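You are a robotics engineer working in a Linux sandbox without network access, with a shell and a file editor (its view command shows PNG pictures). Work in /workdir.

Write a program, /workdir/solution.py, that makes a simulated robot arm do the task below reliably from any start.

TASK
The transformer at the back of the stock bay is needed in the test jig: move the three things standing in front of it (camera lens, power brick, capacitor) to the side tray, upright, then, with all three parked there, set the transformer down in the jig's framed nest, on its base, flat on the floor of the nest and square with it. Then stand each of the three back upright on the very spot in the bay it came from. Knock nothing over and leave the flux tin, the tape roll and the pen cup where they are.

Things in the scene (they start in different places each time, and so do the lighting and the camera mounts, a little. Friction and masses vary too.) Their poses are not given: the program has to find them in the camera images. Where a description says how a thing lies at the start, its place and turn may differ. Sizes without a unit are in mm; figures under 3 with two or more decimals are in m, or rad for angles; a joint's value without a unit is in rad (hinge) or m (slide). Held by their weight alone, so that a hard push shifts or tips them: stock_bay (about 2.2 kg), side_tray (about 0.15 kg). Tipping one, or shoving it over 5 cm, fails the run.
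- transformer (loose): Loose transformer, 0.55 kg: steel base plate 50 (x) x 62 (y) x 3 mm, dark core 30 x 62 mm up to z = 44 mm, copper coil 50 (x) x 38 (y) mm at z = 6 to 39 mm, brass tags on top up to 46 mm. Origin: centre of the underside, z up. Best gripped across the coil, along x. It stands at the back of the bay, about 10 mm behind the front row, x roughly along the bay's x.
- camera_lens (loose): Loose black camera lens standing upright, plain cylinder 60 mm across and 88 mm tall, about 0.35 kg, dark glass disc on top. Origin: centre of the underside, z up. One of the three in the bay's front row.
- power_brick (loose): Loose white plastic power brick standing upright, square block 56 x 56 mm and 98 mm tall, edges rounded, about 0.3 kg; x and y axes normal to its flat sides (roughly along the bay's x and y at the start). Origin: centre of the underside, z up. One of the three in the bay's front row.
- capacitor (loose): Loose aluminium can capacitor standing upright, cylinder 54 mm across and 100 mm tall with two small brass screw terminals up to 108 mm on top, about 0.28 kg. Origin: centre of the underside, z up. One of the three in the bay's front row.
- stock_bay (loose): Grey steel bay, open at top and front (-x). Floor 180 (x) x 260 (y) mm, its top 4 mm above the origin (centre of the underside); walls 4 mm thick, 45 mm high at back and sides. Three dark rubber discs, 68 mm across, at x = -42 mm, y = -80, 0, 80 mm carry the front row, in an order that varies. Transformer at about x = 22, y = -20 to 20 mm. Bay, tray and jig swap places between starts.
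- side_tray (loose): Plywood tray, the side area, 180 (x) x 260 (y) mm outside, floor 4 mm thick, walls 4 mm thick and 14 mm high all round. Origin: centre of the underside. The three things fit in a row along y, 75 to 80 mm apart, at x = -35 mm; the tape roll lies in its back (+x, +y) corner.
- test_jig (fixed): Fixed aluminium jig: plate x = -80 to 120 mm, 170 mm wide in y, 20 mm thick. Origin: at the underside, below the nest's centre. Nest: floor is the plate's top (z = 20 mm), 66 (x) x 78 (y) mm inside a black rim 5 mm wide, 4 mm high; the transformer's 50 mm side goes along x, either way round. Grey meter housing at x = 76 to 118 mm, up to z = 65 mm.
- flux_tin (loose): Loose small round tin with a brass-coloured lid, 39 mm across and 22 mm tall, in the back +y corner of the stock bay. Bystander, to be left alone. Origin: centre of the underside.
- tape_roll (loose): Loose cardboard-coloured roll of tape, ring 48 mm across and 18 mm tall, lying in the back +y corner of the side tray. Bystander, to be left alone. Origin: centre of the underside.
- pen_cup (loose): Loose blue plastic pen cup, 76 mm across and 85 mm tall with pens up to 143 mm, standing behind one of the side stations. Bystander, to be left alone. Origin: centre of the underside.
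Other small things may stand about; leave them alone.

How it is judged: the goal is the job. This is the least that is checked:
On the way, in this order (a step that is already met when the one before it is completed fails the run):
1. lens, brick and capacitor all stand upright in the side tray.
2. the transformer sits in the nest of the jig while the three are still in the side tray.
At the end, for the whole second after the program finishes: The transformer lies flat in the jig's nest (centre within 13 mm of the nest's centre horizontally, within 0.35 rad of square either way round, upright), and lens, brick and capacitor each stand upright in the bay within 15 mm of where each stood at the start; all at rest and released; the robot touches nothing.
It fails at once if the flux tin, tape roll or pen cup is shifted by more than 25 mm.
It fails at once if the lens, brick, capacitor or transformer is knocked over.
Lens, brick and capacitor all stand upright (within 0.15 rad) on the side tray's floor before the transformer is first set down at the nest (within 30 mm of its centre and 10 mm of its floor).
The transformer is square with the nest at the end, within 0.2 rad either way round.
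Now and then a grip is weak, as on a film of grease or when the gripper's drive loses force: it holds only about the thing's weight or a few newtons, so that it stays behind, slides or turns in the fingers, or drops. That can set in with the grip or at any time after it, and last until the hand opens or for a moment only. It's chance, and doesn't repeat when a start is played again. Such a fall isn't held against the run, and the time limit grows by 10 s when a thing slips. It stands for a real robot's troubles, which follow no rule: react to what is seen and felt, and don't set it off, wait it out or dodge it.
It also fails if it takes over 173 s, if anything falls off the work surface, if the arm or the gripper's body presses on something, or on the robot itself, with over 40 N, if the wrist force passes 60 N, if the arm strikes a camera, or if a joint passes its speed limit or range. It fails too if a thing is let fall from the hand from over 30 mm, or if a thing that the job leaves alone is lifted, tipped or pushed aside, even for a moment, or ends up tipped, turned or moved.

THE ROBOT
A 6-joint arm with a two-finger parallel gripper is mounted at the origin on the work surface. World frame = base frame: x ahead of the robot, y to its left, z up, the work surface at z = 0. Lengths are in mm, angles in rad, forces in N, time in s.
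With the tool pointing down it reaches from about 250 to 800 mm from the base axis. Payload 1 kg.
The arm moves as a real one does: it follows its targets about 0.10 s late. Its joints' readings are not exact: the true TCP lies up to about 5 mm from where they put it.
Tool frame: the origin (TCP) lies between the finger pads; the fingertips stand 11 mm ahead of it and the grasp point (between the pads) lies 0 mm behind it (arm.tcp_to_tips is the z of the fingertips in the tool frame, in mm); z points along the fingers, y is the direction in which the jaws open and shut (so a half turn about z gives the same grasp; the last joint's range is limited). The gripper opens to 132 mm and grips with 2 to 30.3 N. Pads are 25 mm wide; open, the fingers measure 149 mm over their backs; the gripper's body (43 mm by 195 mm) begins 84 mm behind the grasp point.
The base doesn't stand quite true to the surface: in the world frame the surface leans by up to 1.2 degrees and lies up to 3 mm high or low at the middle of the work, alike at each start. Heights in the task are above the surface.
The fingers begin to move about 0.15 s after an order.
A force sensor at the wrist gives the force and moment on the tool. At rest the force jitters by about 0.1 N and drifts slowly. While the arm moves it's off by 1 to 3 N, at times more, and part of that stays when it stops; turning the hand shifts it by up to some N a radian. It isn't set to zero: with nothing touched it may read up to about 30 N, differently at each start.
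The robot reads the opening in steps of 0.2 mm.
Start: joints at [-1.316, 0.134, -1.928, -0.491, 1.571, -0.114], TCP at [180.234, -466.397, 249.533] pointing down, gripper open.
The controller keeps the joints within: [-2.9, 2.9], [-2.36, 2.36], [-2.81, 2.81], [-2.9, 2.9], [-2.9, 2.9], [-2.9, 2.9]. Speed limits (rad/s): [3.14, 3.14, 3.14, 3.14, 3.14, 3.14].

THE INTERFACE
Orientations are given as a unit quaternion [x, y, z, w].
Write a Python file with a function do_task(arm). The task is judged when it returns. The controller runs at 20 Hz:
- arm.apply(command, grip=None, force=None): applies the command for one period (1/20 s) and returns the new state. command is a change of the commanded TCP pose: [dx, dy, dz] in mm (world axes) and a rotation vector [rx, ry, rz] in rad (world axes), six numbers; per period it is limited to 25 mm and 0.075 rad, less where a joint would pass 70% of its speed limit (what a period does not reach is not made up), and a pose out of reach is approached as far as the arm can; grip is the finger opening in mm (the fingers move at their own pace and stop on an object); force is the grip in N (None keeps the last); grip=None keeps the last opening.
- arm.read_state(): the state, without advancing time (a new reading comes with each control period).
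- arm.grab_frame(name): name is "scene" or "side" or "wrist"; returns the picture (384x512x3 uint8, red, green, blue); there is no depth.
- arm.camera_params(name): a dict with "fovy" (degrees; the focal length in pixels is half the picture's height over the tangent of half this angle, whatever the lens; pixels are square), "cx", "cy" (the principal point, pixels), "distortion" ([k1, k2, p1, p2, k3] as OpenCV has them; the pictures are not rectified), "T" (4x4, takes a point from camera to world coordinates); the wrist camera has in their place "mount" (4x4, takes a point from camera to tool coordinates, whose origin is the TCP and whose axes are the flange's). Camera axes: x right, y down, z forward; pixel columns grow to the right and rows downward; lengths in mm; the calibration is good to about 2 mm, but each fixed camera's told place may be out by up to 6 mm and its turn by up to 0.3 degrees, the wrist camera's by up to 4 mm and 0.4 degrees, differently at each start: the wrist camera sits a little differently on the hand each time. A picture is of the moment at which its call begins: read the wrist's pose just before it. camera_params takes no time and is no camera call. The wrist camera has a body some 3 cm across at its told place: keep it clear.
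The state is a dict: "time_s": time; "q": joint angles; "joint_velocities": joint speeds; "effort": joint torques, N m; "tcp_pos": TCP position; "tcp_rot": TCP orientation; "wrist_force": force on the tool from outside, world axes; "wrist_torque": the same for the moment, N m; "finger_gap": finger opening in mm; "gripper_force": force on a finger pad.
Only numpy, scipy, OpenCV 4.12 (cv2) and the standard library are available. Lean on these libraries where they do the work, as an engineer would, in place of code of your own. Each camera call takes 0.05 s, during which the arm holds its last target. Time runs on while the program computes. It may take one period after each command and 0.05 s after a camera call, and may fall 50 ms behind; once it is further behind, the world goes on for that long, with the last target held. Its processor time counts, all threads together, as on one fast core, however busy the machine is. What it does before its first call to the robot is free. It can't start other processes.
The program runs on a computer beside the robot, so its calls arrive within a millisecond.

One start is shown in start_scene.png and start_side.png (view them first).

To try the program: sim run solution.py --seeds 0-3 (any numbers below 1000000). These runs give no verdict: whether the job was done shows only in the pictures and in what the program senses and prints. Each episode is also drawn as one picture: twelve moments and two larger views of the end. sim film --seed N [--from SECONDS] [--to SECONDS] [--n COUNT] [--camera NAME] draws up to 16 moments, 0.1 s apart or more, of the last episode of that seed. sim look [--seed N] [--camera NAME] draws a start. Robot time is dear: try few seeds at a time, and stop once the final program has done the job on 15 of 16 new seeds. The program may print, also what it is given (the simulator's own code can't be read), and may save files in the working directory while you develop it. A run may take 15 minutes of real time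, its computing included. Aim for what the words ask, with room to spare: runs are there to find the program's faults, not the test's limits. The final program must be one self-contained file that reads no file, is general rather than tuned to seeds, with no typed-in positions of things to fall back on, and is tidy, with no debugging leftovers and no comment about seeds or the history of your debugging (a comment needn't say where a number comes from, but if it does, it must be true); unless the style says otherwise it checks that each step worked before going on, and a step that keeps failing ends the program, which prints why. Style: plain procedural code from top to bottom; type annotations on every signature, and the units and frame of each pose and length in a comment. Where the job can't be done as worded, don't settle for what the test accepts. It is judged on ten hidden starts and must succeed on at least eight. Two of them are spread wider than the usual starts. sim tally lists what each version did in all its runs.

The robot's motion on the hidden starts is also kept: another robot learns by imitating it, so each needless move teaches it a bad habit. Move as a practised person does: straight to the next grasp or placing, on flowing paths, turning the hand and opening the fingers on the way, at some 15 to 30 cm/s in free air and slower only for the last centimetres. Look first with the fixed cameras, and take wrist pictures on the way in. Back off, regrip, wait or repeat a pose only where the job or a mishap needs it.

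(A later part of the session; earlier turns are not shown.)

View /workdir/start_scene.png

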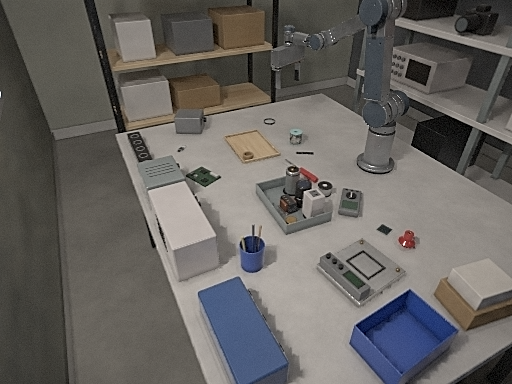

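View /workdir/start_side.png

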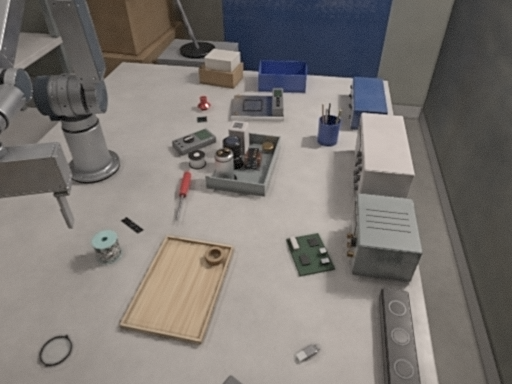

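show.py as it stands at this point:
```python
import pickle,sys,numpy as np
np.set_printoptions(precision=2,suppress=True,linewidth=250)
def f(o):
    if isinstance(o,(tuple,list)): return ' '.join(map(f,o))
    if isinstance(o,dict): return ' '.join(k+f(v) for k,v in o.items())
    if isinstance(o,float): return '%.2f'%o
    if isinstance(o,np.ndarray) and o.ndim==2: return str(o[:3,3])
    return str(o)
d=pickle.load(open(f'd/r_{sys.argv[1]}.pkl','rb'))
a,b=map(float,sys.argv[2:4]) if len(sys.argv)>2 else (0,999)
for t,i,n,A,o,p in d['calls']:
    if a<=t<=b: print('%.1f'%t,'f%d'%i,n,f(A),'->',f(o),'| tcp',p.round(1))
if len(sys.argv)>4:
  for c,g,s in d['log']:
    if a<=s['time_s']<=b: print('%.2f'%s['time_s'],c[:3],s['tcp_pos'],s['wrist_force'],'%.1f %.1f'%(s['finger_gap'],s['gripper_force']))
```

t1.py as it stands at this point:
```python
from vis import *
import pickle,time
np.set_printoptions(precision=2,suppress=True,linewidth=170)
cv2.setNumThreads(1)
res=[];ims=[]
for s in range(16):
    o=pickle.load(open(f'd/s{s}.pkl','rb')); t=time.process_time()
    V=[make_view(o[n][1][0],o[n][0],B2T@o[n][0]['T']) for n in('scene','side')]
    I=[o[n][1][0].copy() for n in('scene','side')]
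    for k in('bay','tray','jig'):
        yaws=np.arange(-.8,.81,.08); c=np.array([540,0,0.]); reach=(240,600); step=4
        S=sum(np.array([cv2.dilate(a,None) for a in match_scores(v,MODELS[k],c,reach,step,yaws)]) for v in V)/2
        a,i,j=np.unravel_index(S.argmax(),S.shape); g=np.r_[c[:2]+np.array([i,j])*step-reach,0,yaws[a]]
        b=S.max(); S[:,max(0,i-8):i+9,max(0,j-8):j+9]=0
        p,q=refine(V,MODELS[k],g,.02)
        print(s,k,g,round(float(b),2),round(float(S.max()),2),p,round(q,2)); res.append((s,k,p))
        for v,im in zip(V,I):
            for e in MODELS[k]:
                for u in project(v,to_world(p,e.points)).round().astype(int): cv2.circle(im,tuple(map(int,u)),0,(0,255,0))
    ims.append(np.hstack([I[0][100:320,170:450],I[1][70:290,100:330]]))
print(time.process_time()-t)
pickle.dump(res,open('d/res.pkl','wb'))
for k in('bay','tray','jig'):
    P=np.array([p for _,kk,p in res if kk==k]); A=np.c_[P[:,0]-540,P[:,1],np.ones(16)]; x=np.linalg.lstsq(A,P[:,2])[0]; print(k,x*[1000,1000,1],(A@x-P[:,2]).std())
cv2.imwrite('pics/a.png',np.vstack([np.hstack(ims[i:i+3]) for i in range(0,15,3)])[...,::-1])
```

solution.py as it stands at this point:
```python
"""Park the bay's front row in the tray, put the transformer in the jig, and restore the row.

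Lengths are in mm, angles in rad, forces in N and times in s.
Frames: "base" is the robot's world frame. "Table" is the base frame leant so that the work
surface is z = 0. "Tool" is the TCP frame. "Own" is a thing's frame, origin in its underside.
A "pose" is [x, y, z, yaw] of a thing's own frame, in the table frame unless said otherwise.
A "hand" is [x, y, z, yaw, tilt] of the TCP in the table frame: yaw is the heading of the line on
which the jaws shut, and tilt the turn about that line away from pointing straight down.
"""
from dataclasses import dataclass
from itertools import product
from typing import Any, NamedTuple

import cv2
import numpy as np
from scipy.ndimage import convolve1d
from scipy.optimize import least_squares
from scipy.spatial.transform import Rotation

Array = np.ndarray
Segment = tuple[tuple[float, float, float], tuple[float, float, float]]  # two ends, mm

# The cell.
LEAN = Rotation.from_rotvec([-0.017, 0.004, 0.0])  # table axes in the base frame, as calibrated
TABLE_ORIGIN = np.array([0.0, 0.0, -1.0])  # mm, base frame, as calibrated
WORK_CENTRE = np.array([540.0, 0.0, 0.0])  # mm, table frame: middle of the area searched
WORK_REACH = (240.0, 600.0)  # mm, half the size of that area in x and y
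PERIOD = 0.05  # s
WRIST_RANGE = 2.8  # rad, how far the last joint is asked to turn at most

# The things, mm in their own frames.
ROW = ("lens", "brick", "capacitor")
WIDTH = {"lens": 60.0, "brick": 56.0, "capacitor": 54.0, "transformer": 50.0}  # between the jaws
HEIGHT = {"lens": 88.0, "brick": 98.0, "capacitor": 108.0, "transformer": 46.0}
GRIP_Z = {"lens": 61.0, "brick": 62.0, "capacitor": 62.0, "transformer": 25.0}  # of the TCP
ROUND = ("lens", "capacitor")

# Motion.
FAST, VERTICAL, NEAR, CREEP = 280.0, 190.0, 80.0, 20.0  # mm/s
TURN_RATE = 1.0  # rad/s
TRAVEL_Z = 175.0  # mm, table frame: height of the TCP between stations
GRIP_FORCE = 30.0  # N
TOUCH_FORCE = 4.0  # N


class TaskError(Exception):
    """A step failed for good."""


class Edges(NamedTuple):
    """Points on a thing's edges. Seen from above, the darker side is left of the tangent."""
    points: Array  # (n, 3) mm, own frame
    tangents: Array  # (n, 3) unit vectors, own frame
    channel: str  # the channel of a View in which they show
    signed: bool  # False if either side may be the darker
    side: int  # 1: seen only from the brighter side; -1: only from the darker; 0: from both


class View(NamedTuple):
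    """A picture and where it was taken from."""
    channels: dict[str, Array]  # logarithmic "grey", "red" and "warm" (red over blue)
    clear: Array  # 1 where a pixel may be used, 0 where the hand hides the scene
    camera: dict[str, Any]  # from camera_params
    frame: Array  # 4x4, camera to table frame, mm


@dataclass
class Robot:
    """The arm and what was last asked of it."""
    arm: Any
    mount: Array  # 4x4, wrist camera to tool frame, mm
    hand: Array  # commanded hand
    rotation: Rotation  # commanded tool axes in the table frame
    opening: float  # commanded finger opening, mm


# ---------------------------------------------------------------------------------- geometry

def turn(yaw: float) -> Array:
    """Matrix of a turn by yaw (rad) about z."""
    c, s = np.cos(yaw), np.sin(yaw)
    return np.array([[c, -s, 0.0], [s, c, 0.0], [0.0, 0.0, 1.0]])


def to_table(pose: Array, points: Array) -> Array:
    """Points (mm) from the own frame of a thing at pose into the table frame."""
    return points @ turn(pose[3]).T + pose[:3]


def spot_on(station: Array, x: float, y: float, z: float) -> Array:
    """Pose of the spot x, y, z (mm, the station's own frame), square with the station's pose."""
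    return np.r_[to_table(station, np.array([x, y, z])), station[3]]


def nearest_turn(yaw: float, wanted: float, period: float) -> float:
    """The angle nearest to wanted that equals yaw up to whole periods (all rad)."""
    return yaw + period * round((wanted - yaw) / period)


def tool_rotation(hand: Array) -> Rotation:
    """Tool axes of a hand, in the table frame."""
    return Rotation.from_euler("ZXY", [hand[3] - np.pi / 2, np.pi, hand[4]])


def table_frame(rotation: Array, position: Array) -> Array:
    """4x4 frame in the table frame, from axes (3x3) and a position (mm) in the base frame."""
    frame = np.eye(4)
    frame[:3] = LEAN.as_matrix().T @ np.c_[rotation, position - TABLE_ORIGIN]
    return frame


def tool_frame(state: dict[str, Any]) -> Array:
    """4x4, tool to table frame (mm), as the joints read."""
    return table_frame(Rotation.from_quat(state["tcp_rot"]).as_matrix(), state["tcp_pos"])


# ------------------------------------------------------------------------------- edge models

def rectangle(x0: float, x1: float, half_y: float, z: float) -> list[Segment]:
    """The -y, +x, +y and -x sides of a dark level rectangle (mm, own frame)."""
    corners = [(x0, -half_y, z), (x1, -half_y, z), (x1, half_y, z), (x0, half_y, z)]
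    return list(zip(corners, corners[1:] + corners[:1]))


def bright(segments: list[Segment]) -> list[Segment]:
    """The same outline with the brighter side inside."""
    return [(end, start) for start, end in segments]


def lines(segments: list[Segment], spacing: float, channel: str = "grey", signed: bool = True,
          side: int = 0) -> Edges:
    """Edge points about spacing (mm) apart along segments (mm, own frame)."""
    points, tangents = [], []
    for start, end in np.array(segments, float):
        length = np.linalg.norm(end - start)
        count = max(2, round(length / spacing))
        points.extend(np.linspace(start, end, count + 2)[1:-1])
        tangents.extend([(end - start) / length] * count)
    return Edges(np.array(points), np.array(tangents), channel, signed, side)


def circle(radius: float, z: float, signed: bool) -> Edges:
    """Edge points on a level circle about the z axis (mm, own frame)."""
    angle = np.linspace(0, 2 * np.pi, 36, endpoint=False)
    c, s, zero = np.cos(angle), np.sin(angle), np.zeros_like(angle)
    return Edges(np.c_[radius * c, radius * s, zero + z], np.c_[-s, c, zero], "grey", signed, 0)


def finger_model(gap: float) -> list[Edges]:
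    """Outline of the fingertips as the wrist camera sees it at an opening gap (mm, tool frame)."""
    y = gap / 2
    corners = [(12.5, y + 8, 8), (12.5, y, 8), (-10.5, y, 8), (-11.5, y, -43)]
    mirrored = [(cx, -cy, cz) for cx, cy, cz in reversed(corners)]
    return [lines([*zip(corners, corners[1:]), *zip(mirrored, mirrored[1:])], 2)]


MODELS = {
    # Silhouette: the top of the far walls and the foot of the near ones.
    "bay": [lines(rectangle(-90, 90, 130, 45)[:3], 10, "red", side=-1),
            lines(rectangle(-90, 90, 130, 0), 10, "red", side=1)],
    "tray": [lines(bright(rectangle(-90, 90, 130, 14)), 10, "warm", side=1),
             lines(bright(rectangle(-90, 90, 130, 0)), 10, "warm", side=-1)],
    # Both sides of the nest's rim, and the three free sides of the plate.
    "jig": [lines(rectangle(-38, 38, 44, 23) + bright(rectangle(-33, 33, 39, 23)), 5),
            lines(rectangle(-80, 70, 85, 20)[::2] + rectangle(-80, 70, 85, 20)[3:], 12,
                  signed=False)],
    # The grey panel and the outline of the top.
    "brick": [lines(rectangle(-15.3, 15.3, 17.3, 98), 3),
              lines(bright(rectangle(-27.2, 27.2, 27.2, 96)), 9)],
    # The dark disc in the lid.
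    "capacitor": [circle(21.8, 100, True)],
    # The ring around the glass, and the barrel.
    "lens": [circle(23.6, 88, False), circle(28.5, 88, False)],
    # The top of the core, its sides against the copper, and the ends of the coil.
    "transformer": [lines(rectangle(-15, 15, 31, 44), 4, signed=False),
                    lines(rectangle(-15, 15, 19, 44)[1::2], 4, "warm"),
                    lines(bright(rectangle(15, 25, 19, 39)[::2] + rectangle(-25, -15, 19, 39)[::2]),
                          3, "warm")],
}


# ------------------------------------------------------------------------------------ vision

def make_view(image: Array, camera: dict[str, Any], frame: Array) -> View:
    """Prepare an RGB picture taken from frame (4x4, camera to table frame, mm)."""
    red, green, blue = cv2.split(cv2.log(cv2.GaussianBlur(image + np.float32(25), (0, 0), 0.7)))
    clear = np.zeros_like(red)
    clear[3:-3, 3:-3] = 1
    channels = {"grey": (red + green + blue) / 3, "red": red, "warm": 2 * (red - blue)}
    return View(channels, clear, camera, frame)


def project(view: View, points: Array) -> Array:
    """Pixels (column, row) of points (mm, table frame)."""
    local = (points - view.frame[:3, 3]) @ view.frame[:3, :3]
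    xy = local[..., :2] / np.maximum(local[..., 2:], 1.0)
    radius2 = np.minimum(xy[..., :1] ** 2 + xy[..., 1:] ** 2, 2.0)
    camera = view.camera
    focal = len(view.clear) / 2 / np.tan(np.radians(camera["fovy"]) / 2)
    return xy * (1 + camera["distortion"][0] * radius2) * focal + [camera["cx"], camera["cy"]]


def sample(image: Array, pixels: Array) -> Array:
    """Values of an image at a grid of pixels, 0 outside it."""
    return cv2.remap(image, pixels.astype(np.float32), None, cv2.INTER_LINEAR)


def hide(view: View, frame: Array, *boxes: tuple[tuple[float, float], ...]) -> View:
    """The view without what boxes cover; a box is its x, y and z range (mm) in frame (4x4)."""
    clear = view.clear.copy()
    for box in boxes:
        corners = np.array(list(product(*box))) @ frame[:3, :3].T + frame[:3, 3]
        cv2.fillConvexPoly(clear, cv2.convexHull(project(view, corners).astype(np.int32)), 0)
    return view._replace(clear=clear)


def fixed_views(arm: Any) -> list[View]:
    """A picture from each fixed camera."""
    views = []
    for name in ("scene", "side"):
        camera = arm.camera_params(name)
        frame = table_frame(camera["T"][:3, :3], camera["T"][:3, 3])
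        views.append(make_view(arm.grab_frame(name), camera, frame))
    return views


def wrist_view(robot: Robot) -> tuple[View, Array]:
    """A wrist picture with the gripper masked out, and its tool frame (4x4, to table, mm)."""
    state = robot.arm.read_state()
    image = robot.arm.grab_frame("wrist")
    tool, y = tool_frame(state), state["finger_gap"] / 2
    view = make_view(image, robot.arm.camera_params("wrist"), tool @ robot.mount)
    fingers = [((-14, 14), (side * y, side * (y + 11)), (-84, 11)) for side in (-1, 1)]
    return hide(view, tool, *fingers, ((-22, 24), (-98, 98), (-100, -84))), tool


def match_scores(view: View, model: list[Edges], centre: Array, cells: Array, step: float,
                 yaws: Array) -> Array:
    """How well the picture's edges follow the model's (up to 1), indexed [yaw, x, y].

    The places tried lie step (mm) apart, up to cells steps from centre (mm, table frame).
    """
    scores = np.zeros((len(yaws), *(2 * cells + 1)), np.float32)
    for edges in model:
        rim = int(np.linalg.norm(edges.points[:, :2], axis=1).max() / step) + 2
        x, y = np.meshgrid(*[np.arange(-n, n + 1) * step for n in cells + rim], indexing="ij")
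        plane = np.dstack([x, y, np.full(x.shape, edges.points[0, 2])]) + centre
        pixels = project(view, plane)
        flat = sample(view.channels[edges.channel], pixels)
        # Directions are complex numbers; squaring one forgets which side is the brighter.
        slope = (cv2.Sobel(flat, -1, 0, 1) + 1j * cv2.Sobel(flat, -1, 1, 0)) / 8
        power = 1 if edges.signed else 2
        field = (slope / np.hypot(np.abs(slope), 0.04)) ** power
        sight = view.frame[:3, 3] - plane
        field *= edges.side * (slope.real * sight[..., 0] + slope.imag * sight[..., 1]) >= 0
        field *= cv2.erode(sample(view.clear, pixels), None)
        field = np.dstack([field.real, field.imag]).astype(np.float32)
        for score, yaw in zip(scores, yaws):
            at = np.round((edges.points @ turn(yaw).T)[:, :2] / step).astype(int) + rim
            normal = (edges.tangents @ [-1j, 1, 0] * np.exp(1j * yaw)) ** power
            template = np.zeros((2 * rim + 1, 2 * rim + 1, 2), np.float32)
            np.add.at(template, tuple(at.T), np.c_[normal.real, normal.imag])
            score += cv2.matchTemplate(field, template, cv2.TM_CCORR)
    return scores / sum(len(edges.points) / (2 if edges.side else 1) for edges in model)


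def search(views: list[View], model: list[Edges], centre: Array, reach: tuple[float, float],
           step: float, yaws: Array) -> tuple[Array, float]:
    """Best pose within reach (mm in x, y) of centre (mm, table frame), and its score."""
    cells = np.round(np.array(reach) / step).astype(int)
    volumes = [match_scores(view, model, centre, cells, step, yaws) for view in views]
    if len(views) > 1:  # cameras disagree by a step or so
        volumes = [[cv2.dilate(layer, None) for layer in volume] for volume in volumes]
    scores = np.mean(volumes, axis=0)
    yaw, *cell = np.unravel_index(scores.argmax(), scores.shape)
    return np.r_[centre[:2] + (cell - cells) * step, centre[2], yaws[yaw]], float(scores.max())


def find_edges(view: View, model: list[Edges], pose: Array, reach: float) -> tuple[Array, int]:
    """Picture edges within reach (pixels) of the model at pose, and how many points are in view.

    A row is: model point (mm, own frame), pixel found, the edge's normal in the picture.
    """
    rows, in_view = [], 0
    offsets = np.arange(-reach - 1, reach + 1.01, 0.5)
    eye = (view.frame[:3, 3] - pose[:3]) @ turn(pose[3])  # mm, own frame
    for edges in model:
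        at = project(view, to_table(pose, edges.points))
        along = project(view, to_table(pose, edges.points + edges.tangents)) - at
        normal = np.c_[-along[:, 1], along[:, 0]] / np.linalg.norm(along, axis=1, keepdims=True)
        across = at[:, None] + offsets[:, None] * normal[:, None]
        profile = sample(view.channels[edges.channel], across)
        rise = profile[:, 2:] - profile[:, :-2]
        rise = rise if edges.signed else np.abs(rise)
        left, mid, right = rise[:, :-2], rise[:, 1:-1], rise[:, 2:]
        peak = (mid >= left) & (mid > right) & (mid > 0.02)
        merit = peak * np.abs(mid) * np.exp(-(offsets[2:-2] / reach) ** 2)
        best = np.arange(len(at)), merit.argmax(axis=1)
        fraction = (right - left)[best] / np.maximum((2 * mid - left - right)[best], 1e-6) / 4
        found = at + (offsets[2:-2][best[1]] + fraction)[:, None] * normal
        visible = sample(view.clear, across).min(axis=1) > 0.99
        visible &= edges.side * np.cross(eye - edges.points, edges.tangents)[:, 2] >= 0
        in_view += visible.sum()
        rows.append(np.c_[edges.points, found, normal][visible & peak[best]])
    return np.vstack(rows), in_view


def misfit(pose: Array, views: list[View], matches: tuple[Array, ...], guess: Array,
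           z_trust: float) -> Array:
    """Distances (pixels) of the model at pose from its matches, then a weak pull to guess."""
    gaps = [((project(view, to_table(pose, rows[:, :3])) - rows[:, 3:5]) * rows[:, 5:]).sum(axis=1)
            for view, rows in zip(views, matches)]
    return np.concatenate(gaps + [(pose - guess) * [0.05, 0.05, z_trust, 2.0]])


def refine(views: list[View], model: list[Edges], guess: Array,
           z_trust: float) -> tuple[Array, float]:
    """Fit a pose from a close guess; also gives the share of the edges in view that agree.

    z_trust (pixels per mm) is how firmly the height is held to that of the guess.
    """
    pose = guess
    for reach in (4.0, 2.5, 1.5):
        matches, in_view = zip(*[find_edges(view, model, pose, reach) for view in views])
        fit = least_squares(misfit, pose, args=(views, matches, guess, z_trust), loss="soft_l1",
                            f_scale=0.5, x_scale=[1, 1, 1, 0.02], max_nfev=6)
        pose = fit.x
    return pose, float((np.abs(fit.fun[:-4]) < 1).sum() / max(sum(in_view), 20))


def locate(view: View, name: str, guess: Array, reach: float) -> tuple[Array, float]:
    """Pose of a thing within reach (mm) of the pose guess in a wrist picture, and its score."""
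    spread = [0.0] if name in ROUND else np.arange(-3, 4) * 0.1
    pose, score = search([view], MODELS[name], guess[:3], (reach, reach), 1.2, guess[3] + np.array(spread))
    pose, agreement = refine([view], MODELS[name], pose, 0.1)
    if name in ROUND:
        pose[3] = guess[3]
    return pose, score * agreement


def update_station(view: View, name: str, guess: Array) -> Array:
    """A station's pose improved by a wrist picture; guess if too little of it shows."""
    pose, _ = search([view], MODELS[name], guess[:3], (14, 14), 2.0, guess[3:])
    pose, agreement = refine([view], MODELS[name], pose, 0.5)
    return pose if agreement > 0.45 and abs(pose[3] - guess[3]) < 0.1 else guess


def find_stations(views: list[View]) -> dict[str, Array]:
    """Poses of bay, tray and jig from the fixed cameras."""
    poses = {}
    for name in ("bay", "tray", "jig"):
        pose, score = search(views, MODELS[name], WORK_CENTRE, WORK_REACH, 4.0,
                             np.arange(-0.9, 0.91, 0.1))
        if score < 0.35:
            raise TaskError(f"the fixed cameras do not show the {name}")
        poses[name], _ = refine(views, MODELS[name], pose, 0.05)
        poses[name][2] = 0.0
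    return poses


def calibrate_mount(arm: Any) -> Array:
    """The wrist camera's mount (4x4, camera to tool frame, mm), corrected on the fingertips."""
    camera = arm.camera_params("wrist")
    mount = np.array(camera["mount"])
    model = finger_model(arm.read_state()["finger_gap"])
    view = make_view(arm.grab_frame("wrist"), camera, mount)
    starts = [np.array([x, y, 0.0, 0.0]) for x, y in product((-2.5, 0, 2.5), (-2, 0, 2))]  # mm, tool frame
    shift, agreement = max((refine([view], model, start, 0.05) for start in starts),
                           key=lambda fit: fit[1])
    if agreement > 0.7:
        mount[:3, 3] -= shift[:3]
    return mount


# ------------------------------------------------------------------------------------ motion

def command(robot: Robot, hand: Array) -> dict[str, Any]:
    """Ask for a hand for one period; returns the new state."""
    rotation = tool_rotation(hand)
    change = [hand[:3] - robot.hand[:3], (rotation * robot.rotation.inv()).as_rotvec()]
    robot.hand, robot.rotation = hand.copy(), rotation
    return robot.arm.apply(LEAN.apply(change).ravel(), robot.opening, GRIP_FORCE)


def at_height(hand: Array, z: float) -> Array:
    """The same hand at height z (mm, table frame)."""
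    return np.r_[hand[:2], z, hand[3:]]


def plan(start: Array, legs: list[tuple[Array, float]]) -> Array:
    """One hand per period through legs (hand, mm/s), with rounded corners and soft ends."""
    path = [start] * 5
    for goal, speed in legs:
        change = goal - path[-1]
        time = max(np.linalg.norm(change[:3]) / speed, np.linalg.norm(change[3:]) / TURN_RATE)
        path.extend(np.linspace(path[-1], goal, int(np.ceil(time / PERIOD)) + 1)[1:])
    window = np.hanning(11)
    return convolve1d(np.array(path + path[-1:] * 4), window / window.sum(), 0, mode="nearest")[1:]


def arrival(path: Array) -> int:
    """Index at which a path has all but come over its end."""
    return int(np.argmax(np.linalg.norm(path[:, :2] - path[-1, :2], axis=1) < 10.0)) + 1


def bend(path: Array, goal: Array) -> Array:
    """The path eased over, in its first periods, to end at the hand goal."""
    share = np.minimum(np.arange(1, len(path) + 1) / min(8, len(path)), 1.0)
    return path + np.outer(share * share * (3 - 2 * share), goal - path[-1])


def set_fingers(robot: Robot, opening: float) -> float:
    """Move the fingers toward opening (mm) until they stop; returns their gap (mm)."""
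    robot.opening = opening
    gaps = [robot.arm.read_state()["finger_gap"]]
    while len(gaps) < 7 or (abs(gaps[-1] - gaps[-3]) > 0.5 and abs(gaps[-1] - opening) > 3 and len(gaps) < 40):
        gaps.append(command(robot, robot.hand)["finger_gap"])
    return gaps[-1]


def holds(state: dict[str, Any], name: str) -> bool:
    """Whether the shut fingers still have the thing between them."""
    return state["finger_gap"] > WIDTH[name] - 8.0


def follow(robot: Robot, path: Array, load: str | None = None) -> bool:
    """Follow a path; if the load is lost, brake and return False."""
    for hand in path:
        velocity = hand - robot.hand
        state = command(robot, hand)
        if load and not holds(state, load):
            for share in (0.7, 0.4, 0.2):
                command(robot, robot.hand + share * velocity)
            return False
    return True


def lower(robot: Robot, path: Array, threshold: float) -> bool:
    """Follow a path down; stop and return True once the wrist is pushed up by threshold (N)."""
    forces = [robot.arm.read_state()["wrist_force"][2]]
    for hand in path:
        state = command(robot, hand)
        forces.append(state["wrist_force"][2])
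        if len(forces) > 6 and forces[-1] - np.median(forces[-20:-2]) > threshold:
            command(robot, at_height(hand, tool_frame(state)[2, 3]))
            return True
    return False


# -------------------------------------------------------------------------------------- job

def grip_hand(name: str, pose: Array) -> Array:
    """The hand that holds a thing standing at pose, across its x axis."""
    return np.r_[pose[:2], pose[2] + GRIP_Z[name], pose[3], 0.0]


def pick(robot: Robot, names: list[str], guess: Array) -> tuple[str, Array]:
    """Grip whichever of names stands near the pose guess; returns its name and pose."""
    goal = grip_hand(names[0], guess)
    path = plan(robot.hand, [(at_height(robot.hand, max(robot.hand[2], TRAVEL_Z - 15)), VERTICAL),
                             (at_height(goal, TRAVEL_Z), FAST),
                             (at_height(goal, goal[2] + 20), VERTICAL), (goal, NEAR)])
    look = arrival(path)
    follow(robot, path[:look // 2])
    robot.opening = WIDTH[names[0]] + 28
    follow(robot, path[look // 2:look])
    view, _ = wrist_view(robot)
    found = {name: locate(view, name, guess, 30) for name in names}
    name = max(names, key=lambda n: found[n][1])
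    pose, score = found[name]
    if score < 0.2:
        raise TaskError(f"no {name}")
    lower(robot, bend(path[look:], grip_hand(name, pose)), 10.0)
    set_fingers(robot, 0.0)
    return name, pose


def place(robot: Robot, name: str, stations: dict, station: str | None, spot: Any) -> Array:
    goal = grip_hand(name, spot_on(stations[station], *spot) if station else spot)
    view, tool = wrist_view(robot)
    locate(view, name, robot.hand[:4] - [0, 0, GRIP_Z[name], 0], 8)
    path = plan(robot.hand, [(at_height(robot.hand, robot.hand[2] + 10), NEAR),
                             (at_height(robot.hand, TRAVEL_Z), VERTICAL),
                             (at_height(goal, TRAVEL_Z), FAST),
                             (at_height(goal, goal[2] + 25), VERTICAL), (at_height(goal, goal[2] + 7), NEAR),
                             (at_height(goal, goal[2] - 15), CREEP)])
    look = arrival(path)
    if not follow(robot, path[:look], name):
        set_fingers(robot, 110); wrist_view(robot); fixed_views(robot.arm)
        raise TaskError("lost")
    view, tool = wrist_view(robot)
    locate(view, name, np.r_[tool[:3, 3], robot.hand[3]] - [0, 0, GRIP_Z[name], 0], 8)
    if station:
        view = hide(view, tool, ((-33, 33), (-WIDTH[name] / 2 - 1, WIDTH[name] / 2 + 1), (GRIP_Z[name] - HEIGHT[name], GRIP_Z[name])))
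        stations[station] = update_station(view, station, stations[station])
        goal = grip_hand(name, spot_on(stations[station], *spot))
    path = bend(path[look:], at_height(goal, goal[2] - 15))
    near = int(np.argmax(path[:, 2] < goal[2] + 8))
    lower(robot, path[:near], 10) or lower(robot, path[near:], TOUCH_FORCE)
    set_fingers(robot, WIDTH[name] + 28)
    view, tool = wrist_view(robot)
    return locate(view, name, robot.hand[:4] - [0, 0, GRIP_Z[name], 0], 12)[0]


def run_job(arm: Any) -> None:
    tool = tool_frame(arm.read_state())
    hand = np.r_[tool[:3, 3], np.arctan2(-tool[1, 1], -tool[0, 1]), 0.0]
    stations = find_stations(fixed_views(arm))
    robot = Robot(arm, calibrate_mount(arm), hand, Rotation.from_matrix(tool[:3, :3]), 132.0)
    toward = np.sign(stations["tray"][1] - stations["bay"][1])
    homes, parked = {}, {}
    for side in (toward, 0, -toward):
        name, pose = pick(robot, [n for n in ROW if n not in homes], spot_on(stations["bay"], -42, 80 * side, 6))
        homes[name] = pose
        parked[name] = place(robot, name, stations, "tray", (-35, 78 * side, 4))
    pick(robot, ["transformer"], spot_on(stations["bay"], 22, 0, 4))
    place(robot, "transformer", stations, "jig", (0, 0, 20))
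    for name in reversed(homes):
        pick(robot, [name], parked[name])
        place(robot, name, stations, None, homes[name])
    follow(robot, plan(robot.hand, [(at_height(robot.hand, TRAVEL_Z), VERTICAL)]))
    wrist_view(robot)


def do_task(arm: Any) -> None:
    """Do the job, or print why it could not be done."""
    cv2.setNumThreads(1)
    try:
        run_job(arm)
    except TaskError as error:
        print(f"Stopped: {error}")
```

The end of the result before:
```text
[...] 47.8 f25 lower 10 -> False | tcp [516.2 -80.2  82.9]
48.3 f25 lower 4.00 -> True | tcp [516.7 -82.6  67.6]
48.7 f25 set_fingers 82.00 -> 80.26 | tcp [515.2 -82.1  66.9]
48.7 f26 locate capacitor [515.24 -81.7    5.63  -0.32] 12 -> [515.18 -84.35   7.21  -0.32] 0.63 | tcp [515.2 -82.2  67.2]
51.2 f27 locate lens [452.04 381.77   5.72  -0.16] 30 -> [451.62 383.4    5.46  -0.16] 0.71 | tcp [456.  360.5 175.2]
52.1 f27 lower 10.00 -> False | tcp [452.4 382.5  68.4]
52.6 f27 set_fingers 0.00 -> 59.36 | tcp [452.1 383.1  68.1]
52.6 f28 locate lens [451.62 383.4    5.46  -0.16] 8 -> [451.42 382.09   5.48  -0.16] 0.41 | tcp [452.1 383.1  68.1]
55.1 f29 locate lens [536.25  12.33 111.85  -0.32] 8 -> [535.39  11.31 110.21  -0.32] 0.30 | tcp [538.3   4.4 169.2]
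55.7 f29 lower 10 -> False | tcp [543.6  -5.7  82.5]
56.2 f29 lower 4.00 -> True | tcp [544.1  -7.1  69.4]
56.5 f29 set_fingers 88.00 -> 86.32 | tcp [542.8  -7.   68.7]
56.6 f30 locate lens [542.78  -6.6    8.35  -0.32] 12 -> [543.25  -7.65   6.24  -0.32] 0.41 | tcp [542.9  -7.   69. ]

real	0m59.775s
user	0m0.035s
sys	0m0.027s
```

View /workdir/pics/film_18_2.png

```bash
cd /workdir; cat > ov.py <<'E'
import pickle,sys,numpy as np,cv2
import solution as S
ims=[]
for arg in sys.argv[1:]:
  seed,fs=arg.split(':'); d=pickle.load(open(f'd/r_{seed}.pkl','rb'))
  mount=[c[4] for c in d['calls'] if c[2]=='calibrate_mount'][0]
  for i in map(int,fs.split(',')):
    n,st,im=d['fr'][i]; im=im.copy()
    if n=='wrist':
      class A:
        read_state=lambda s:st; grab_frame=lambda s,n:im; camera_params=lambda s,n:d['cams'][n]
      r=type('R',(),dict(arm=A(),mount=mount)); v,_=S.wrist_view(r)
      cv2.drawContours(im,cv2.findContours(v.clear.astype(np.uint8),cv2.RETR_LIST,1)[0],-1,(0,0,255))
      for t,j,fn,Ar,o,p in d['calls']:
        if j==i and fn in('locate','update_station'):
            if fn=='locate' and o[1]<.25: continue
            pose=o[0] if fn=='locate' else o
            for e in S.MODELS[Ar[0]]:
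                for u in S.project(v,S.to_table(pose,e.points)).round().astype(int): cv2.circle(im,tuple(map(int,u)),1,(0,255,0),-1)
    cv2.putText(im,'%s:%d t%.1f'%(seed,i,st['time_s']),(5,20),0,.6,(255,255,0),2); ims.append(im)
while len(ims)%3: ims.append(0*ims[0])
cv2.imwrite('pics/a.png',np.vstack([np.hstack(ims[i:i+3]) for i in range(0,len(ims),3)])[...,::-1])
E
python3 ov.py 2:3,4,5,9,10,13,15,16,17,18,22,31; python3 show.py 2 7.3 9.0 x | tail -34;python3 show.py 2 4.6 6.0 x | tail -28
```

View /workdir/pics/a.png

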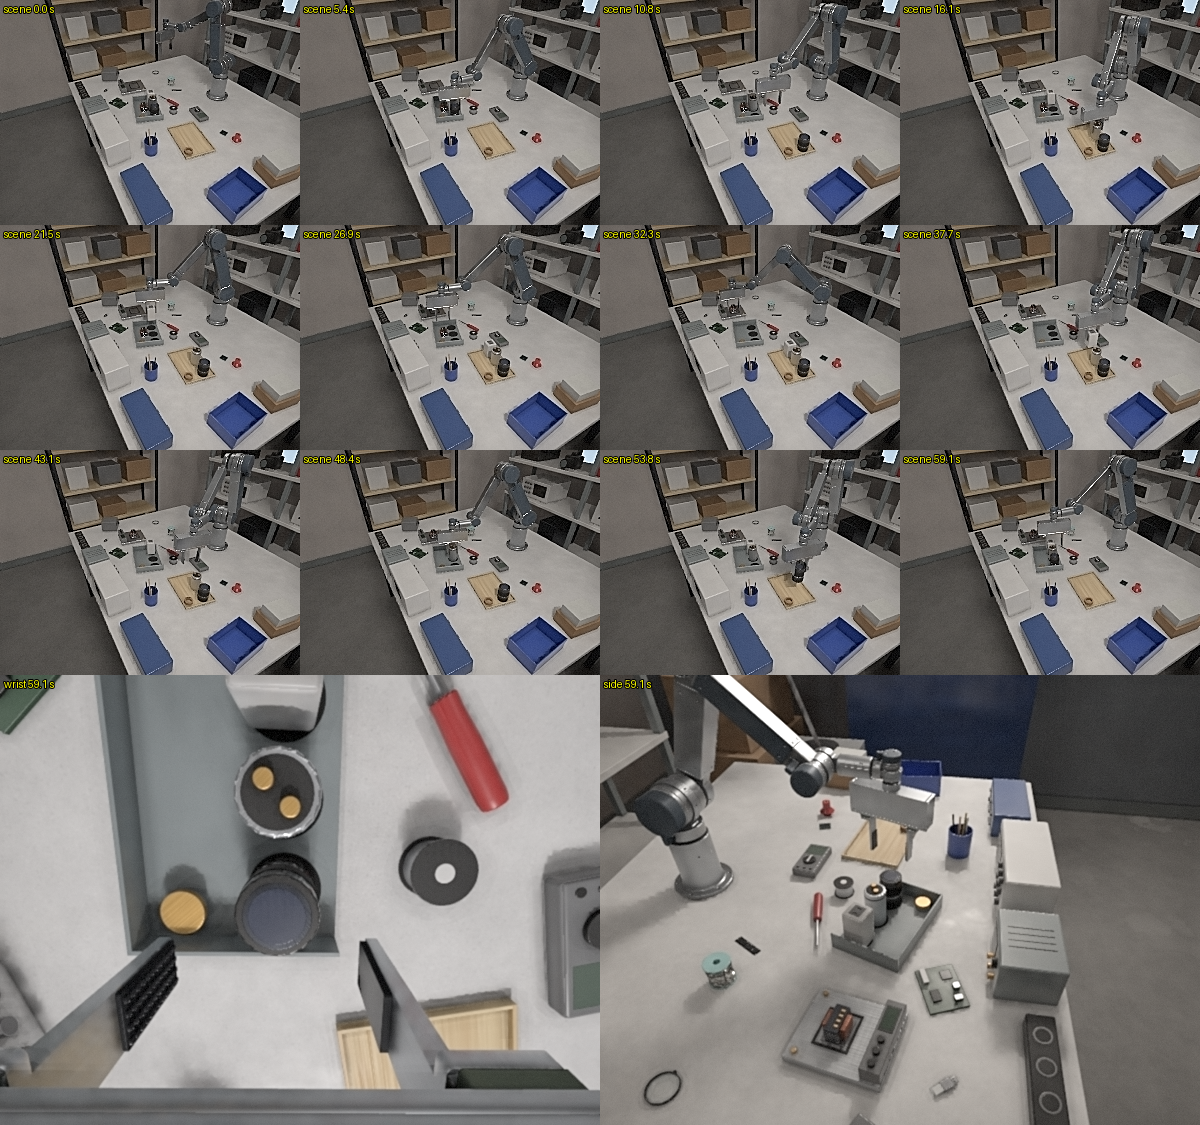

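```text
9.0 f5 set_fingers 88.00 -> 86.32 | tcp [451.4 382.9  65.9]
7.32 [-3.2  13.24 -0.21] [468.94 298.34 167.98] [ -3.25  -7.84 -28.71] 59.4 30.0
7.37 [-3.14 12.98 -0.39] [465.84 311.54 167.77] [ -2.09  -6.69 -28.03] 59.4 30.0
7.42 [-2.92 12.06 -1.03] [462.79 324.69 167.53] [ -0.76  -8.25 -28.54] 59.4 30.0
7.47 [-2.51 10.3  -2.23] [459.89 337.49 167.1 ] [ -0.1   -7.32 -27.99] 59.4 30.0
7.52 [-1.93  7.88 -3.9 ] [457.29 349.4  166.11] [  0.52  -5.44 -28.41] 59.4 30.0
7.62 [-1.25  5.45 -5.94] [452.76 365.6  160.96] [ -0.8   -6.89 -27.  ] 59.4 30.0
7.67 [-0.6   3.45 -7.93] [451.86 369.67 157.73] [ -0.4   -6.95 -27.38] 59.4 30.0
7.72 [-0.13  1.97 -9.35] [451.91 373.76 152.98] [ -1.22  -7.01 -28.17] 59.4 30.0
7.77 [  0.11   1.18 -10.09] [451.96 377.08 145.72] [ -3.12  -6.18 -28.56] 59.4 30.0
7.82 [  0.17   0.93 -10.26] [452.65 379.71 137.28] [ -2.59  -6.89 -27.16] 59.4 30.0
7.87 [  0.15   0.79 -10.05] [453.61 381.61 128.07] [ -2.81  -6.94 -27.8 ] 59.4 30.0
7.92 [ 0.1   0.52 -9.43] [453.97 382.59 117.91] [ -1.47  -7.53 -27.87] 59.4 30.0
7.97 [ 0.02  0.12 -8.35] [453.88 382.99 107.5 ] [ -1.51  -7.88 -28.14] 59.4 30.0
8.02 [-0.03 -0.12 -7.11] [453.67 383.12  97.72] [ -1.04  -6.7  -27.7 ] 59.4 30.0
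8.07 [-0.02 -0.1  -5.94] [453.49 383.05  89.11] [ -1.99  -6.27 -27.46] 59.4 30.0
8.12 [-0.02 -0.08 -4.83] [453.33 382.95  81.85] [ -0.06  -6.87 -27.3 ] 59.4 30.0
8.17 [-0.02 -0.07 -3.89] [453.25 382.89  75.93] [ -0.66  -8.04 -28.76] 59.4 30.0
8.22 [-0.01 -0.05 -3.14] [453.23 382.95  71.21] [ -1.46  -7.28 -28.81] 59.4 30.0
8.27 [-0.01 -0.04 -2.56] [453.17 382.98  67.38] [ -1.22  -6.87 -29.14] 59.4 30.0
8.32 [-0.01 -0.03 -2.04] [452.97 383.13  64.27] [ -0.83  -6.76 -28.63] 59.4 30.0
8.37 [-0.01 -0.03 -1.57] [452.7  383.37  61.75] [ -1.18  -6.96 -28.5 ] 59.4 30.0
8.42 [-0.   -0.02 -1.23] [452.46 383.55  59.72] [ -0.44  -7.3  -28.5 ] 59.4 30.0
8.47 [-0.   -0.02 -1.05] [452.27 383.69  58.11] [  0.1   -7.57 -28.49] 59.4 30.0
8.52 [-0.   -0.02 -1.  ] [452.27 383.93  57.08] [ -3.95  -9.61 -20.13] 59.4 29.9
8.57 [-0.   -0.02 -1.  ] [452.78 384.4   57.06] [ -3.97 -10.19 -15.98] 59.4 29.9
8.62 [0.02 0.08 4.76] [453.05 384.65  57.06] [ -4.52 -10.38 -13.92] 59.4 29.9
8.67 [0. 0. 0.] [453.04 384.63  57.06] [ -3.42  -9.87 -15.69] 59.4 29.9
8.72 [0. 0. 0.] [452.9  384.47  57.11] [  1.11  -7.76 -22.38] 59.4 30.0
8.77 [0. 0. 0.] [452.8  384.4   57.12] [  1.54  -7.15 -22.21] 59.4 30.0
8.82 [0. 0. 0.] [452.04 383.98  56.46] [ -0.76  -7.78 -25.42] 64.6 0.0
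8.87 [0. 0. 0.] [451.69 383.84  56.2 ] [ -0.9   -6.96 -24.89] 74.2 0.0
8.92 [0. 0. 0.] [451.61 383.86  56.24] [ -0.98  -6.95 -25.13] 83.0 0.0
8.97 [0. 0. 0.] [451.62 383.9   56.54] [ -0.94  -6.88 -25.24] 86.3 0.0
5.2 f4 locate lens [542.78  -6.6    5.13  -0.32] 8 -> [542.28  -8.55   6.95  -0.32] 0.31 | tcp [543.4  -7.2  67.7]
4.62 [-0.   -0.01 -0.35] [543.81  -5.01  66.46] [ -0.91  -7.42 -24.34] 88.0 0.0
4.67 [-0.   -0.   -0.08] [543.69  -5.31  65.41] [ -0.75  -6.83 -24.61] 88.0 0.0
4.72 [0. 0. 0.] [543.66  -5.55  64.98] [ -0.72  -7.2  -24.62] 88.0 0.0
4.77 [0. 0. 0.] [543.69  -5.72  64.88] [ -0.8   -6.73 -24.88] 88.0 0.0
4.82 [0. 0. 0.] [543.71  -5.85  64.89] [ -0.74  -6.7  -24.95] 88.0 0.0
4.87 [0. 0. 0.] [543.68  -5.93  64.86] [ -0.84  -6.9  -24.9 ] 82.8 0.0
4.92 [0. 0. 0.] [543.61  -5.97  64.75] [ -0.86  -7.06 -25.01] 72.9 0.0
4.97 [0. 0. 0.] [543.53  -6.01  64.62] [ -1.05  -7.03 -24.9 ] 61.9 0.0
5.02 [0. 0. 0.] [543.63  -6.09  64.64] [ -0.41  -6.5  -24.13] 59.4 30.0
5.07 [0. 0. 0.] [543.63  -6.09  64.63] [ -0.6   -6.66 -23.47] 59.4 30.0
5.12 [0. 0. 0.] [543.63  -6.08  64.62] [ -0.6   -6.69 -23.04] 59.4 30.0
5.22 [0.   0.   0.06] [543.66  -6.09  64.63] [ -1.05  -6.46 -22.03] 59.4 30.0
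5.27 [0.   0.   0.29] [543.65  -6.09  64.62] [ -0.75  -6.53 -22.  ] 59.4 30.0
5.32 [0.   0.01 0.73] [543.64  -6.08  64.61] [ -0.68  -6.4  -22.03] 59.4 30.0
5.37 [0.01 0.02 1.44] [543.65  -6.09  64.62] [ -0.88  -6.44 -22.03] 59.4 30.0
5.42 [0.01 0.04 2.5 ] [543.62  -6.09  64.62] [  2.45  -6.67 -22.31] 59.4 30.0
5.47 [0.02 0.07 3.84] [542.76  -6.02  64.68] [  1.2   -7.4  -26.23] 59.4 30.0
5.52 [0.02 0.09 5.3 ] [540.86  -5.81  65.39] [ -2.66  -7.23 -29.46] 59.4 30.0
5.57 [0.03 0.11 6.66] [540.05  -5.72  68.71] [ -2.02  -6.02 -29.28] 59.4 30.0
5.62 [0.03 0.13 7.75] [539.72  -5.68  74.29] [ -1.    -6.84 -28.58] 59.4 30.0
5.67 [0.03 0.14 8.49] [538.97  -5.59  80.87] [ -0.72  -7.43 -30.27] 59.4 30.0
5.72 [0.04 0.15 8.88] [538.36  -5.53  88.34] [ -0.13  -7.61 -28.21] 59.4 30.0
5.77 [0.04 0.15 8.99] [538.39  -5.53  96.82] [ -0.72  -8.03 -27.56] 59.4 30.0
5.82 [0.04 0.15 8.99] [538.75  -5.57 105.9 ] [ -0.59  -6.91 -29.88] 59.4 30.0
5.87 [0.04 0.15 8.99] [539.12  -5.61 115.15] [ -1.64  -9.56 -28.63] 59.4 30.0
5.92 [-0.03  0.4   8.81] [539.35  -5.64 124.29] [ -1.41  -8.92 -28.2 ] 59.4 30.0
5.97 [-0.25  1.31  8.18] [539.48  -5.65 133.26] [ -2.45  -6.05 -28.48] 59.4 30.0
```

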